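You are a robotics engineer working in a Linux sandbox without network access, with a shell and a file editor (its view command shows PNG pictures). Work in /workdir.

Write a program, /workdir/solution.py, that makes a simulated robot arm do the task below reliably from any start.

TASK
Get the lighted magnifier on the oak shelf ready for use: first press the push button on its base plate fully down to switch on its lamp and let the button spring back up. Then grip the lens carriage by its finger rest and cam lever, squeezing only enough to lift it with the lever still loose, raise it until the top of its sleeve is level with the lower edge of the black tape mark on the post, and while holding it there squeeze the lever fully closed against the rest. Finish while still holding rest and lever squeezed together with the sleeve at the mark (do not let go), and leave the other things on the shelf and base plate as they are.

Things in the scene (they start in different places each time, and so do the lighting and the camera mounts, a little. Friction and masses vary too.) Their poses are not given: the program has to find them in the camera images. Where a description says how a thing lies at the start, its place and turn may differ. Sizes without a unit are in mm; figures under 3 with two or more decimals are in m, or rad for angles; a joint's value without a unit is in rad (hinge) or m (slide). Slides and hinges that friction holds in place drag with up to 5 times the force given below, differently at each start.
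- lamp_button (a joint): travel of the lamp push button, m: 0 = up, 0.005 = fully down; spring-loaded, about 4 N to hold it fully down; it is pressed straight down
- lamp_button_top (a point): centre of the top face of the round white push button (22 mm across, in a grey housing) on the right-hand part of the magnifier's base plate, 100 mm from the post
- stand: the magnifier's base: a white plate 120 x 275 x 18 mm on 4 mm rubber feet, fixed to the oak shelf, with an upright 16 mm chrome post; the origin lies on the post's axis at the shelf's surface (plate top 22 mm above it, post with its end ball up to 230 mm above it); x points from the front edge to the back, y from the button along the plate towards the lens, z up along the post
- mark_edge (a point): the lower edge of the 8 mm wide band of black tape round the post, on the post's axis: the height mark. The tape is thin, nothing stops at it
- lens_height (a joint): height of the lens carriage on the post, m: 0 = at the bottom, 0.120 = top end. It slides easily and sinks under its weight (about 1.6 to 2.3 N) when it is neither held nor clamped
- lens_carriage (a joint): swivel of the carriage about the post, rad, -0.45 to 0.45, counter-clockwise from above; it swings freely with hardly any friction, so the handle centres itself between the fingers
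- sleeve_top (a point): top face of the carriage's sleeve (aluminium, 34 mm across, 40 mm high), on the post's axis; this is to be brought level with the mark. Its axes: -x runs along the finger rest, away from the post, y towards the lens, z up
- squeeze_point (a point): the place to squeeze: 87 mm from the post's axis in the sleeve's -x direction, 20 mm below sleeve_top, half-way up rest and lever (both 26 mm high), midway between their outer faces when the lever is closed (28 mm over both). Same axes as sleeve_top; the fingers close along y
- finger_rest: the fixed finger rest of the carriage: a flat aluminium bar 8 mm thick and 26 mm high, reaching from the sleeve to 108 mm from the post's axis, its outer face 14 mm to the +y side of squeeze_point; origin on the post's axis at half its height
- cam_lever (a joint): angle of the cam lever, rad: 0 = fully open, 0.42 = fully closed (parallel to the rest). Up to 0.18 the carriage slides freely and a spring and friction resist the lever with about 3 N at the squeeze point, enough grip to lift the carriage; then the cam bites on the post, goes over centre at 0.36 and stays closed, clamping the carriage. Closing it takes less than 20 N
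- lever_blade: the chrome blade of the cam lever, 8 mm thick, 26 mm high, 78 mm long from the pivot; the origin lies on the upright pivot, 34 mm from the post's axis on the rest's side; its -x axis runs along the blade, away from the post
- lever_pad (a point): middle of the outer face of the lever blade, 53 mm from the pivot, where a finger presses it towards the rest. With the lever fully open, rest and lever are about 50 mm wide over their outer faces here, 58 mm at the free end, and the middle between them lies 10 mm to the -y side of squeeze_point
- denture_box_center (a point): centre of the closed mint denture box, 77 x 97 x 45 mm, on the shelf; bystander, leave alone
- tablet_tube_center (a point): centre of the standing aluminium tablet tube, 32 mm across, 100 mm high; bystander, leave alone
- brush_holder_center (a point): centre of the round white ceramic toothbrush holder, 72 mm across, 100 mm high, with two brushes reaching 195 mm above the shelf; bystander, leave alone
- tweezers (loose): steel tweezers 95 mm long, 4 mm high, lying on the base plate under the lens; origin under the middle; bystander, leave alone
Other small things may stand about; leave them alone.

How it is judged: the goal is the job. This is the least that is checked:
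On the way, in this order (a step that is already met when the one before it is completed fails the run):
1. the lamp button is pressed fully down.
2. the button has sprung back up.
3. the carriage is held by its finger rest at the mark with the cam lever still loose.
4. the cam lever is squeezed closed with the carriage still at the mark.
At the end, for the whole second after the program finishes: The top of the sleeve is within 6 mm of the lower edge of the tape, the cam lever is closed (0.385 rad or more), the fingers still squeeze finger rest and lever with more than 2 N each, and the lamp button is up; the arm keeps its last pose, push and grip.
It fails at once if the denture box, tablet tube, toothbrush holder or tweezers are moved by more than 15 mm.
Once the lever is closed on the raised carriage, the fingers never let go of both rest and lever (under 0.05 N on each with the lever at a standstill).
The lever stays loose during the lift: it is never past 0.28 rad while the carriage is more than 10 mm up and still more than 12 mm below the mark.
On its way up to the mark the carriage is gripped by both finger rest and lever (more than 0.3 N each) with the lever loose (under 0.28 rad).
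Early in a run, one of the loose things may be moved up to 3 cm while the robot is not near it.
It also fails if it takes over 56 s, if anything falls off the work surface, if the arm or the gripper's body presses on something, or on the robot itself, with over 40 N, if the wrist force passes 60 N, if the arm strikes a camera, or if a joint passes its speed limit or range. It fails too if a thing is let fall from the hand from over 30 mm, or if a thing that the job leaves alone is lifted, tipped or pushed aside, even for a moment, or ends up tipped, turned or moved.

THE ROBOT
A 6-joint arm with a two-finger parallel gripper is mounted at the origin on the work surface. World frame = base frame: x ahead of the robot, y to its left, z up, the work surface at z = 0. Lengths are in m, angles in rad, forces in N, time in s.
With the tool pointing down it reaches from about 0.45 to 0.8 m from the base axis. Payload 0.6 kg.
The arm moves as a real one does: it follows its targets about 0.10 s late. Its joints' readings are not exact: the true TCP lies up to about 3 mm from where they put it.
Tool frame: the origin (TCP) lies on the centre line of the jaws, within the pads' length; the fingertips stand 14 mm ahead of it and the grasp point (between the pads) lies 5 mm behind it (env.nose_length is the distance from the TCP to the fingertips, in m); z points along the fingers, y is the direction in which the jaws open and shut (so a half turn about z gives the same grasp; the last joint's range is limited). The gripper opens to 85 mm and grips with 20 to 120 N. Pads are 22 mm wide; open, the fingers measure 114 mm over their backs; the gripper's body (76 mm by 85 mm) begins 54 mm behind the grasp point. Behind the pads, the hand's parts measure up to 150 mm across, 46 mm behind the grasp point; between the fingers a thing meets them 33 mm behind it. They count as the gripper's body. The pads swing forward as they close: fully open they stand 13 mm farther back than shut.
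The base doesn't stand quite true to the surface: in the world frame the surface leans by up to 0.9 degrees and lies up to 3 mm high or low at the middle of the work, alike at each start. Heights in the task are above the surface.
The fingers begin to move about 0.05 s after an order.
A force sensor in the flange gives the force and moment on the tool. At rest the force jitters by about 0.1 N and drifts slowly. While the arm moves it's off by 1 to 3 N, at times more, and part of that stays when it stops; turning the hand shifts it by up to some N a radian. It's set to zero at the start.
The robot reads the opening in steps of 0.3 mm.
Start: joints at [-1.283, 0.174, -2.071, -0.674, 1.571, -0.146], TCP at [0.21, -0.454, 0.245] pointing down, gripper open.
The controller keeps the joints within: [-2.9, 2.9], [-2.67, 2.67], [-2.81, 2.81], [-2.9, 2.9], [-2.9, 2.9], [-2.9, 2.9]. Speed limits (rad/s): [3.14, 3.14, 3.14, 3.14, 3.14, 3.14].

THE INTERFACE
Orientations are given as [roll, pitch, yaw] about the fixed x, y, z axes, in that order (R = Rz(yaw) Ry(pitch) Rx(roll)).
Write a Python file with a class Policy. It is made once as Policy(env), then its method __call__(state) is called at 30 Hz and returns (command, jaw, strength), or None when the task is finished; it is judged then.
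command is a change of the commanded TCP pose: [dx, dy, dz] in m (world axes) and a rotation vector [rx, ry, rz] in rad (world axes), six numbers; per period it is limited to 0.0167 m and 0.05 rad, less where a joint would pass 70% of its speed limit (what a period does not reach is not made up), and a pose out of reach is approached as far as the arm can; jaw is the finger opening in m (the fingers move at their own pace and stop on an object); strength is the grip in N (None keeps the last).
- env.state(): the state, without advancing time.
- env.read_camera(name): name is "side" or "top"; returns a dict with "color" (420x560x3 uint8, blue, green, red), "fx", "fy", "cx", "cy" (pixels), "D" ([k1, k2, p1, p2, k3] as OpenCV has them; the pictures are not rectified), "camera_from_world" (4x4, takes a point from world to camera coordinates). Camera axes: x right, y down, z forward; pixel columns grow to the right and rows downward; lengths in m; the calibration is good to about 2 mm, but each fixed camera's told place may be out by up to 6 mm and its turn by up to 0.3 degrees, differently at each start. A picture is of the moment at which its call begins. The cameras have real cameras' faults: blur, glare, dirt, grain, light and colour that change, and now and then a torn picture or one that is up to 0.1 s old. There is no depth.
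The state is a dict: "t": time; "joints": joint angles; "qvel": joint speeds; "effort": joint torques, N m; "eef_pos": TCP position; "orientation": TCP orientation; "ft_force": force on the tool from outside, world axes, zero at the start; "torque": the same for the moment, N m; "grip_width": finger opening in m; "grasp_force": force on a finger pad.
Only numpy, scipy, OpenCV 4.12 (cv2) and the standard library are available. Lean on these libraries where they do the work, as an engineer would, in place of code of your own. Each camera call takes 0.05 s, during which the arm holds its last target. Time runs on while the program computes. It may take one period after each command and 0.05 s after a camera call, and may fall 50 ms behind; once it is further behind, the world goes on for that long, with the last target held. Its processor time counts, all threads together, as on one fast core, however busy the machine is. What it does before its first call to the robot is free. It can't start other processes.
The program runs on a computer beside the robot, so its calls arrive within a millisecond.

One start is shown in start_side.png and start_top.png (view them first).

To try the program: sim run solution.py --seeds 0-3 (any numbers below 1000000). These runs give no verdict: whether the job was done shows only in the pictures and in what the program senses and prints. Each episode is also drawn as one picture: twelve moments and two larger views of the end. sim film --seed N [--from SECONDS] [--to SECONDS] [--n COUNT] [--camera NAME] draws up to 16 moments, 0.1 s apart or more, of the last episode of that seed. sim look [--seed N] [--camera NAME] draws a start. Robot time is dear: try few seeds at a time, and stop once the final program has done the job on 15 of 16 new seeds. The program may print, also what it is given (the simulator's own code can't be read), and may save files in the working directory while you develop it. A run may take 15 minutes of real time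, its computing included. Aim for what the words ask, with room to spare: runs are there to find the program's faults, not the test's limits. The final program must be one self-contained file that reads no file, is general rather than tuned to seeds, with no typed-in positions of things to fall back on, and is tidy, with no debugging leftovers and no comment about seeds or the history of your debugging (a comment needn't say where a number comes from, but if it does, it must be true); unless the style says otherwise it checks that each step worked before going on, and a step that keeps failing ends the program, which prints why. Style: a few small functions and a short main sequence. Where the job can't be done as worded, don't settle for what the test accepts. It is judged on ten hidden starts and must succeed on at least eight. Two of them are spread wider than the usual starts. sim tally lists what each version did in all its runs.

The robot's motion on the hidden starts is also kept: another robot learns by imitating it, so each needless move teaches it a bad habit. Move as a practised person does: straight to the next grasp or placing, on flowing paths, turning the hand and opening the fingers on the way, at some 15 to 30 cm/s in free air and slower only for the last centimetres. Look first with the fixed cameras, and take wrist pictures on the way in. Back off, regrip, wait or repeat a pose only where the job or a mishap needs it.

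View /workdir/start_side.png

View /workdir/start_top.png

```bash
cd /workdir; ls -la; sim --help; nproc; python3 -c "import cv2,scipy,numpy;print(cv2.__version__,scipy.__version__,numpy.__version__)"; python3 -c "import matplotlib"
```

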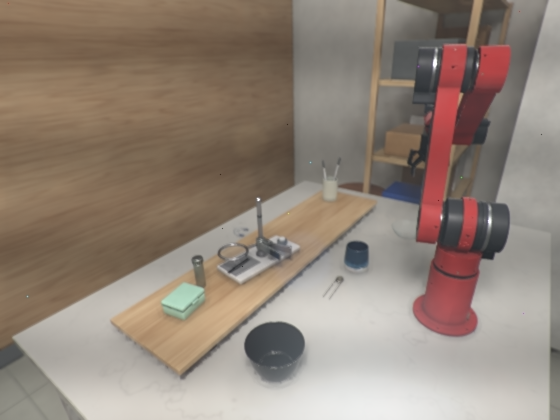

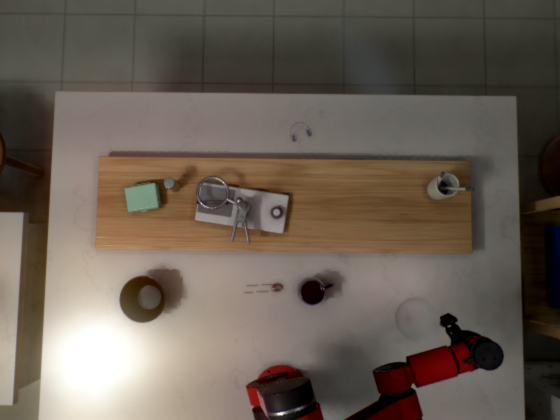

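```text
total 432
drwxr-xr-x  3 agent agent   4096 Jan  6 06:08 .
drwxr-xr-x 23 root  root    4096 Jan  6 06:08 ..
drwxr-xr-x  2 agent agent   4096 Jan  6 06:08 pics
-rw-r--r--  1 agent agent 202051 Jan  1  1970 start_side.png
-rw-r--r--  1 agent agent 223777 Jan  1  1970 start_top.png
usage: sim [-h] {run,look,film,tally} ...

positional arguments:
  {run,look,film,tally}

options:
  -h, --help            show this help message and exit
4
4.12.0 1.16.1 2.3.5
Traceback (most recent call last):
  File "<string>", line 1, in <module>
    import matplotlib
ModuleNotFoundError: No module named 'matplotlib'
```

```bash
cd /workdir; sim run --help; sim look --help; sim film --help; ls pics; python3 -c "
import cv2
a=cv2.imread('start_side.png');b=cv2.imread('start_top.png')
A=cv2.resize(a[185:295,205:315],None,fx=8,fy=8,interpolation=cv2.INTER_CUBIC)
B=cv2.resize(b[155:265,188:298],None,fx=8,fy=8,interpolation=cv2.INTER_CUBIC)
cv2.imwrite('/tmp/z.png',cv2.hconcat([A,B]))"
```

View /tmp/z.png

```text
usage: sim run [-h] [--seeds SEEDS] [--film] program

positional arguments:
  program

options:
  -h, --help     show this help message and exit
  --seeds SEEDS
  --film
usage: sim look [-h] [--seed SEED] [--camera CAMERA]

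options:
  -h, --help       show this help message and exit
  --seed SEED
  --camera CAMERA
usage: sim film [-h] [--seed SEED] [--from START] [--to STOP] [--n N]
                [--camera CAMERA]

options:
  -h, --help       show this help message and exit
  --seed SEED
  --from START
  --to STOP
  --n N
  --camera CAMERA
```

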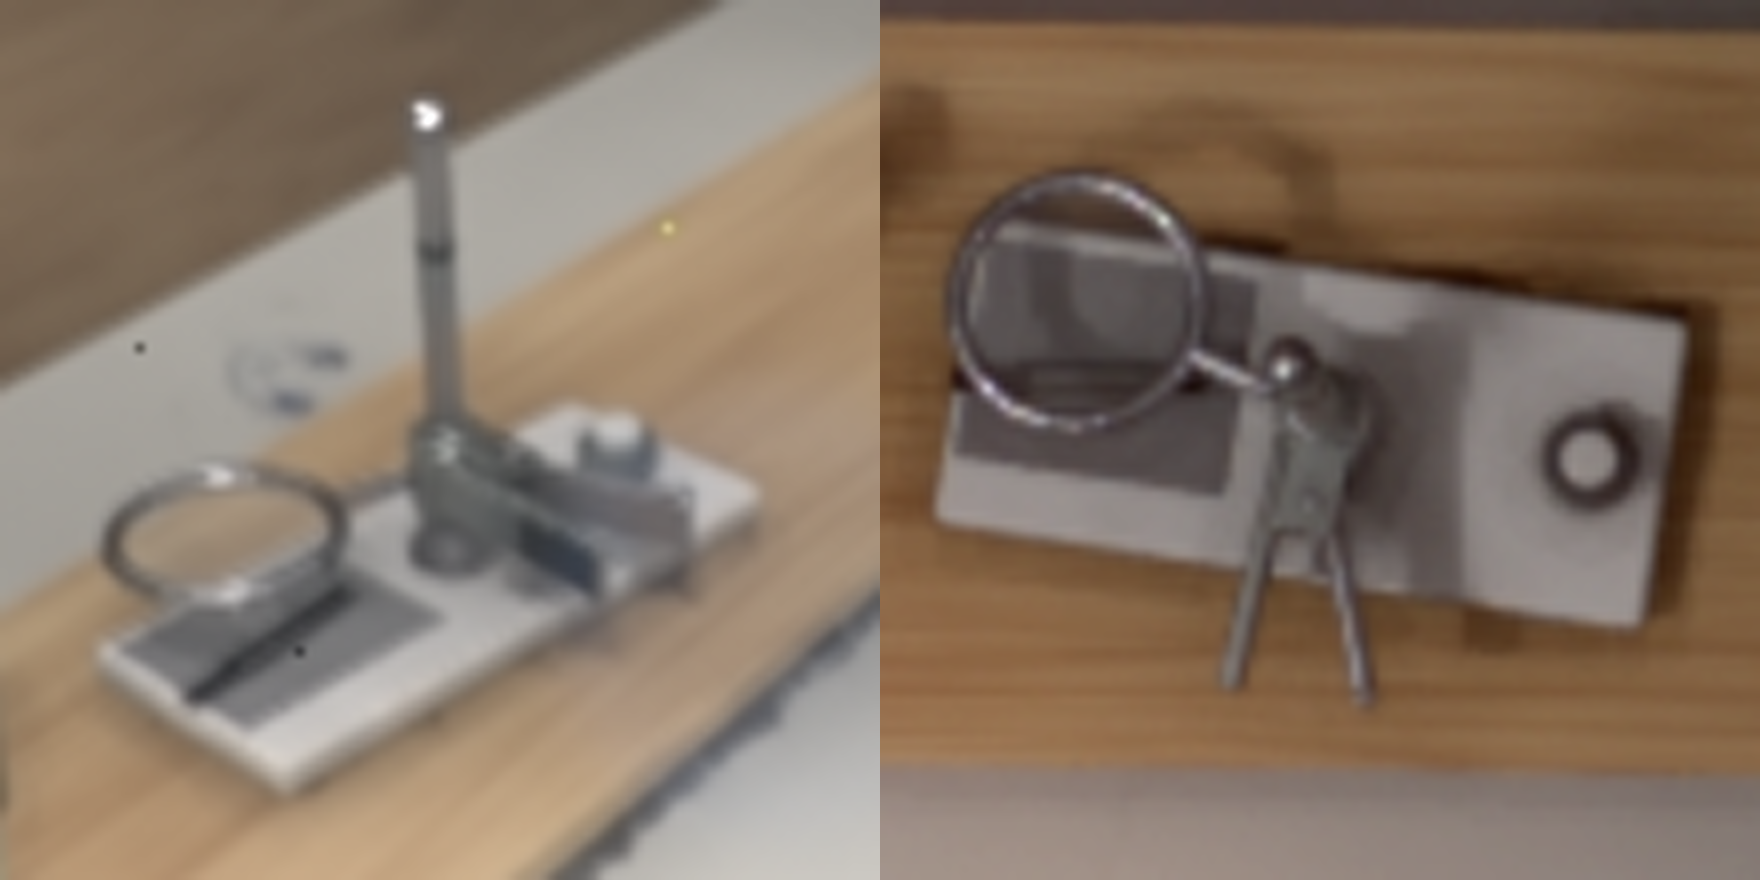

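```bash
cd /workdir; mkdir -p data dev; cat > dev/capture.py <<'E'
import numpy as np, pickle, time, os
class Policy:
    def __init__(s, env):
        s.env=env
        d={'side':[], 'top':[], 'state':env.state()}
        for i in range(6):
            for n in ('side','top'):
                d[n].append(env.read_camera(n))
        k=len([f for f in os.listdir('/workdir/data') if f.startswith('cap')])
        name='/workdir/data/cap_%d.pkl'%(int(d['top'][0]['camera_from_world'][0,3]*1e7)%100000)
        pickle.dump(d,open(name,'wb'))
        print(name, env.state(), env.nose_length, [a for a in dir(env) if not a.startswith('_')])
        for n in ('side','top'):
            print({k:v for k,v in d[n][0].items() if k!='color'})
    def __call__(s, st):
        return None
E
time sim run dev/capture.py --seeds 0-3; time sim look --seed 5; ls pics
```

```text
seed 0: ran (1.9 s)
  peaks (forces smoothed over 0.04 s; joint_speed as a share of its limit): {'wrist_N': 0.04, 'joint_speed': 0.0}
  printed:
    /workdir/data/cap_45872.pkl {'t': 0.6, 'joints': array([-1.2832362 ,  0.17373005, -2.08008432, -0.66851501,  1.57083946,
           -0.14619847]), 'qvel': array([0.00017723, 0.00026967, 0.00011833, 0.00027034, 0.00032936,
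           0.00078593]), 'effort': array([-2.98336283e-01, -2.44971199e+01,  1.57355836e+01, -4.62907599e+00,
            5.63986026e-02, -1.13380203e-02]), 'eef_pos': array([ 0.20836196, -0.44922745,  0.24020401]), 'orientation': array([-3.13944997,  0.01434395, -1.13792273]), 'ft_force': array([-0.16337861, -0.50179749,  0.0216548 ]), 'torque': array([-0.0111023 ,  0.01224357, -0.00645285]), 'grasp_force': 0.0, 'grip_width': 0.085525} 0.014 ['Unreachable', 'nose_length', 'read_camera', 'state']
    {'fx': 342.97375, 'fy': 342.57124999999996, 'cx': 283.70875, 'cy': 212.5975, 'D': array([-5.293e-02,  5.821e-02,  7.000e-05,  2.400e-04, -1.911e-02]), 'camera_from_world': array([[-0.79056532, -0.61231523,  0.00874863,  0.45137497],
           [-0.27123361,  0.33731194, -0.90147268,  0.30356724],
           [ 0.54903443, -0.71504595, -0.43274759,  0.94148055],
           [ 0.        ,  0.        ,  0.        ,  1.        ]])}
    {'fx': 535.2666666666668, 'fy': 535.0216666666666, 'cx': 276.6183333333333, 'cy': 212.91833333333335, 'D': array([0., 0., 0., 0., 0.]), 'camera_from_world': array([[-7.34371721e-03, -9.99972875e-01,  5.64685405e-04,
             1.45872226e-02],
           [-9.92156152e-01,  7.21583932e-03, -1.24796242e-01,
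             5.80348023e-01],
           [ 1.24788783e-01, -1.47672441e-03, -9.92182231e-01,
             1.62102526e+00],
           [ 0.00000000e+00,  0.00000000e+00,  0.00000000e+00,
             1.00000000e+00]])}
seed 1: ran (1.9 s)
  peaks (forces smoothed over 0.04 s; joint_speed as a share of its limit): {'wrist_N': 0.04, 'joint_speed': 0.0}
  printed:
    /workdir/data/cap_87612.pkl {'t': 0.6, 'joints': array([-1.28323286,  0.17373042, -2.08008423, -0.66851388,  1.57084228,
           -0.14619985]), 'qvel': array([-1.66720399e-05, -9.89599412e-05, -3.33492309e-04, -2.79939732e-04,
            8.55596581e-04,  2.30670561e-04]), 'effort': array([-1.41350679e-01, -2.45463304e+01,  1.57591333e+01, -4.54936803e+00,
           -1.03642239e-02,  3.10348580e-02]), 'eef_pos': array([ 0.20836398, -0.44922636,  0.24020363]), 'orientation': array([-3.13944695,  0.01434495, -1.13791801]), 'ft_force': array([-0.12888959, -0.06652647,  0.1350913 ]), 'torque': array([ 0.00523702,  0.00063462, -0.00744795]), 'grasp_force': 0.0, 'grip_width': 0.085525} 0.014 ['Unreachable', 'nose_length', 'read_camera', 'state']
    {'fx': 342.97375, 'fy': 342.57124999999996, 'cx': 283.70875, 'cy': 212.5975, 'D': array([-5.293e-02,  5.821e-02,  7.000e-05,  2.400e-04, -1.911e-02]), 'camera_from_world': array([[-0.8031328 , -0.59517676, -0.02724553,  0.46872244],
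           [-0.24282321,  0.36874002, -0.89725564,  0.28381574],
           [ 0.54407223, -0.71399959, -0.44066994,  0.96245678],
           [ 0.        ,  0.        ,  0.        ,  1.        ]])}
    {'fx': 535.2666666666668, 'fy': 535.0216666666666, 'cx': 276.6183333333333, 'cy': 212.91833333333335, 'D': array([0., 0., 0., 0., 0.]), 'camera_from_world': array([[-0.02001097, -0.9997879 , -0.00486938,  0.03876128],
           [-0.99111291,  0.0204775 , -0.13143772,  0.57595584],
           [ 0.13150956,  0.00219591, -0.99131247,  1.6400395 ],
           [ 0.        ,  0.        ,  0.        ,  1.        ]])}
seed 2: ran (1.9 s)
  peaks (forces smoothed over 0.04 s; joint_speed as a share of its limit): {'wrist_N': 0.04, 'joint_speed': 0.0}
  printed:
    /workdir/data/cap_6712.pkl {'t': 0.6, 'joints': array([-1.28323502,  0.17373409, -2.08008478, -0.6685151 ,  1.57084221,
           -0.14619686]), 'qvel': array([ 5.22069863e-04, -2.98388273e-04,  6.81470442e-05, -1.11524821e-04,
           -1.92301345e-04, -4.70597654e-04]), 'effort': array([-1.73998198e-01, -2.45220544e+01,  1.56858418e+01, -4.70172594e+00,
           -1.71823977e-02, -2.83794992e-02]), 'eef_pos': array([ 0.20836295, -0.44922668,  0.24020186]), 'orientation': array([-3.13944664,  0.01434793, -1.13792315]), 'ft_force': array([ 0.19799168, -0.26823111, -0.4602118 ]), 'torque': array([-0.00129971,  0.00512232,  0.00252037]), 'grasp_force': 0.0, 'grip_width': 0.085525} 0.014 ['Unreachable', 'nose_length', 'read_camera', 'state']
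    {'fx': 342.97375, 'fy': 342.57124999999996, 'cx': 283.70875, 'cy': 212.5975, 'D': array([-5.293e-02,  5.821e-02,  7.000e-05,  2.400e-04, -1.911e-02]), 'camera_from_world': array([[-0.79366123, -0.60834879, -0.0036866 ,  0.46388129],
           [-0.26811808,  0.35521777, -0.89550714,  0.30928893],
           [ 0.54609023, -0.70974086, -0.44503188,  0.97655158],
           [ 0.        ,  0.        ,  0.        ,  1.        ]])}
    {'fx': 535.2666666666668, 'fy': 535.0216666666666, 'cx': 276.6183333333333, 'cy': 212.91833333333335, 'D': array([0., 0., 0., 0., 0.]), 'camera_from_world': array([[ 1.43710099e-02, -9.99694262e-01,  2.01210528e-02,
             6.71242619e-04],
           [-9.91515075e-01, -1.68477340e-02, -1.28895346e-01,
             5.84914892e-01],
           [ 1.29194932e-01, -1.80979708e-02, -9.91454050e-01,
             1.64578131e+00],
           [ 0.00000000e+00,  0.00000000e+00,  0.00000000e+00,
             1.00000000e+00]])}
seed 3: ran (1.9 s)
  peaks (forces smoothed over 0.04 s; joint_speed as a share of its limit): {'wrist_N': 0.04, 'joint_speed': 0.0}
  printed:
    /workdir/data/cap_27866.pkl {'t': 0.6, 'joints': array([-1.28323341,  0.17372729, -2.08008705, -0.66851058,  1.57083461,
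           -0.14620598]), 'qvel': array([ 1.08043219e-03, -1.78638540e-04, -7.52434831e-04,  2.79244274e-05,
            2.34679856e-04,  5.57749934e-04]), 'effort': array([ -0.16618228, -24.52370352,  15.68004686,  -4.66287871,
            -0.07919721,   0.1192562 ]), 'eef_pos': array([ 0.20836164, -0.44922531,  0.24020328]), 'orientation': array([-3.13945402,  0.014349  , -1.13791242]), 'ft_force': array([-0.30688671,  0.22271139, -0.00461438]), 'torque': array([-0.00121796, -0.00217128,  0.00536283]), 'grasp_force': 0.0, 'grip_width': 0.085525} 0.014 ['Unreachable', 'nose_length', 'read_camera', 'state']
    {'fx': 342.97375, 'fy': 342.57124999999996, 'cx': 283.70875, 'cy': 212.5975, 'D': array([-5.293e-02,  5.821e-02,  7.000e-05,  2.400e-04, -1.911e-02]), 'camera_from_world': array([[-0.79931012, -0.6009046 ,  0.00412274,  0.44213959],
           [-0.24860648,  0.32442926, -0.91265572,  0.31147093],
           [ 0.54708148, -0.7305199 , -0.40870837,  0.96699551],
           [ 0.        ,  0.        ,  0.        ,  1.        ]])}
    {'fx': 535.2666666666668, 'fy': 535.0216666666666, 'cx': 276.6183333333333, 'cy': 212.91833333333335, 'D': array([0., 0., 0., 0., 0.]), 'camera_from_world': array([[ 0.02336912, -0.99971546, -0.00478266,  0.02278669],
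           [-0.99414113, -0.02273327, -0.10567217,  0.55914314],
           [ 0.10553337,  0.0072241 , -0.99438952,  1.65821958],
           [ 0.        ,  0.        ,  0.        ,  1.        ]])}
4 run
picture: /workdir/pics/look_1.png
look_1.png

real	0m30.083s
user	0m0.068s
sys	0m0.024s

real	0m6.839s
user	0m0.095s
sys	0m0.009s
```

```bash
cd /workdir; ls . pics; cat > dev/view.py <<'E'
import cv2,pickle,glob,numpy as np,os
fs=sorted(glob.glob('data/cap*'),key=os.path.getmtime)
rows=[]
for f in fs:
    d=pickle.load(open(f,'rb'))
    rows.append(cv2.hconcat([d[n][0]['color'] for n in('side','top')]))
cv2.imwrite('/tmp/a.png',cv2.vconcat(rows))
E
python3 dev/view.py
```

View /tmp/a.png

View /workdir/pics/look_1.png

```text
.:
data
dev
pics
start_side.png
start_top.png

pics:
look_1.png
```

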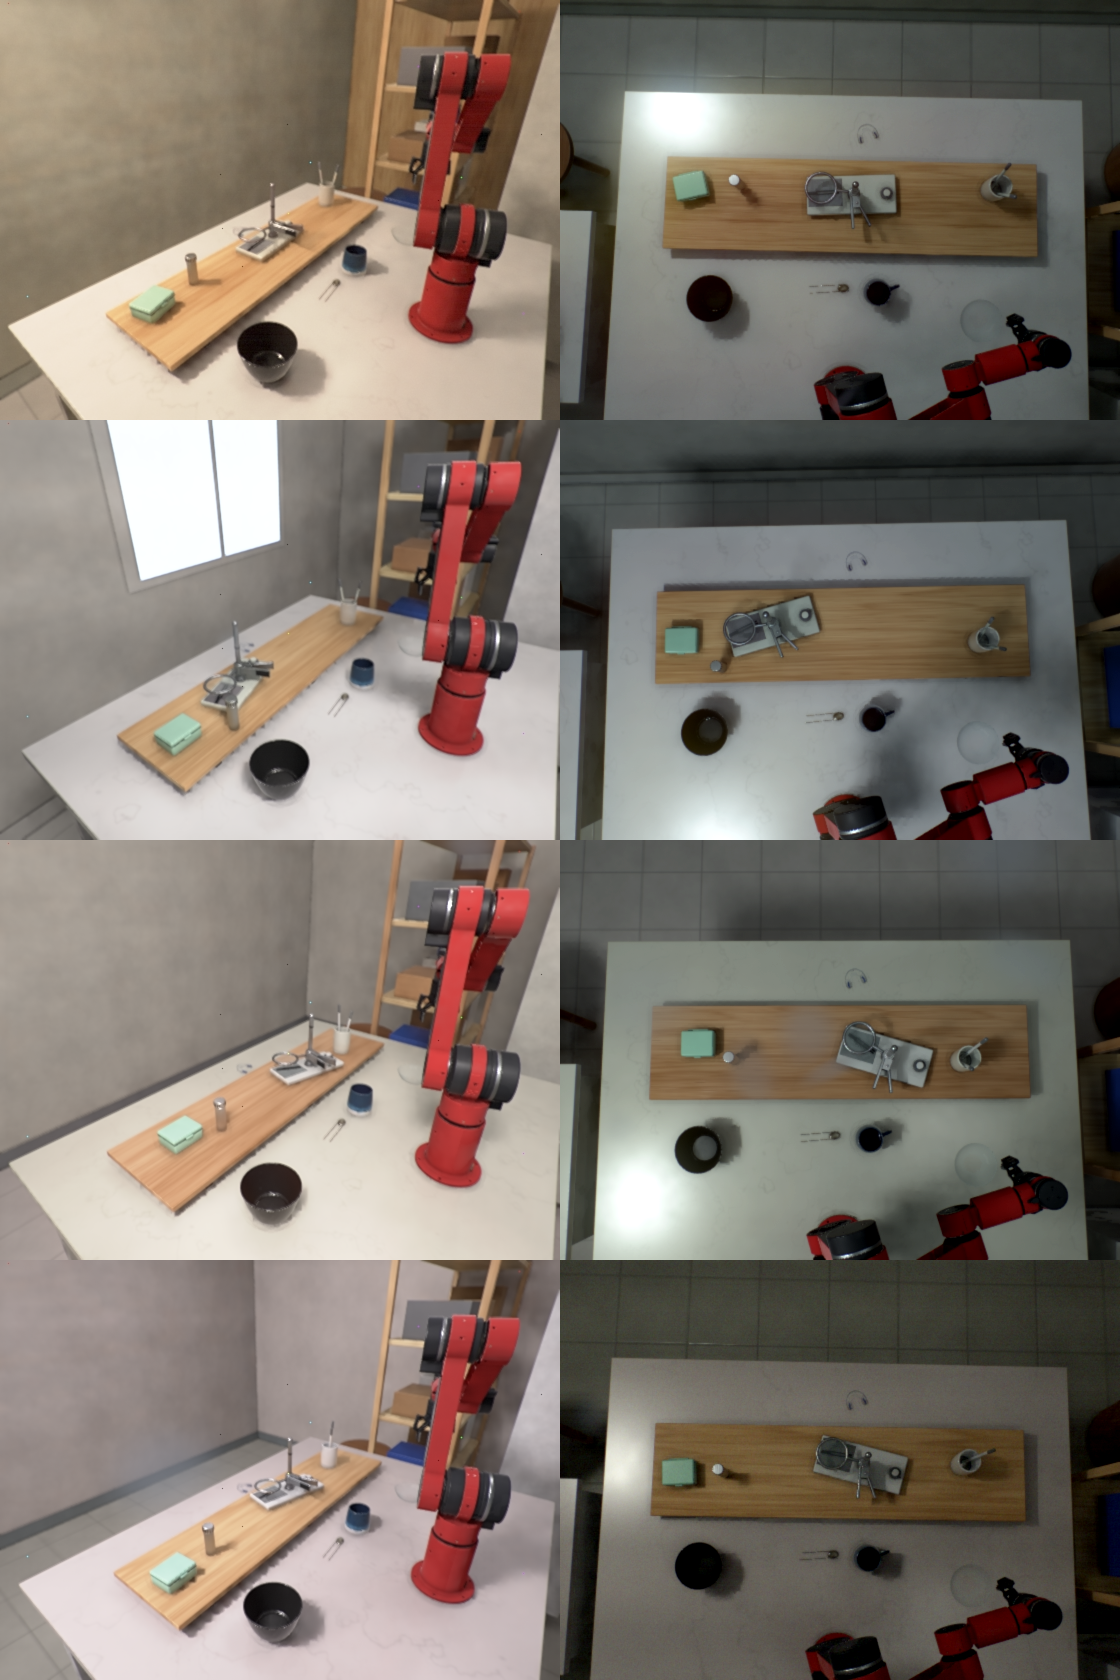

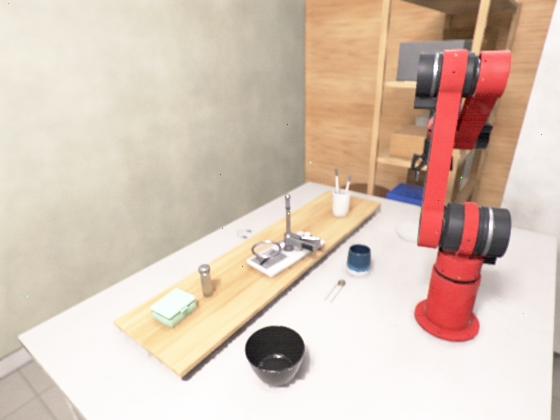

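```bash
cd /workdir; cat > dev/view.py <<'E'
import cv2,pickle,glob,numpy as np,os
fs=sorted(glob.glob('data/cap*'),key=os.path.getmtime)
cs=[((272,222),(292,195)),((240,245),(210,205)),((308,215),(328,218)),((288,215),(300,208))]
rows=[]
for f,c in zip(fs,cs):
    d=pickle.load(open(f,'rb'))
    r=[]
    for n,(u,v) in zip(('side','top'),c):
        im=np.mean([x['color'] for x in d[n]],0)[v-50:v+50,u-55:u+55]
        im=im/np.percentile(im,99.5)*255
        r.append(cv2.resize(im.clip(0,255).astype('u1'),None,fx=8,fy=8,interpolation=cv2.INTER_CUBIC))
    rows.append(cv2.hconcat(r))
cv2.imwrite('/tmp/a.png',cv2.vconcat(rows[:2]))
cv2.imwrite('/tmp/b.png',cv2.vconcat(rows[2:]))
E
python3 dev/view.py
```

View /tmp/a.png

View /tmp/b.png

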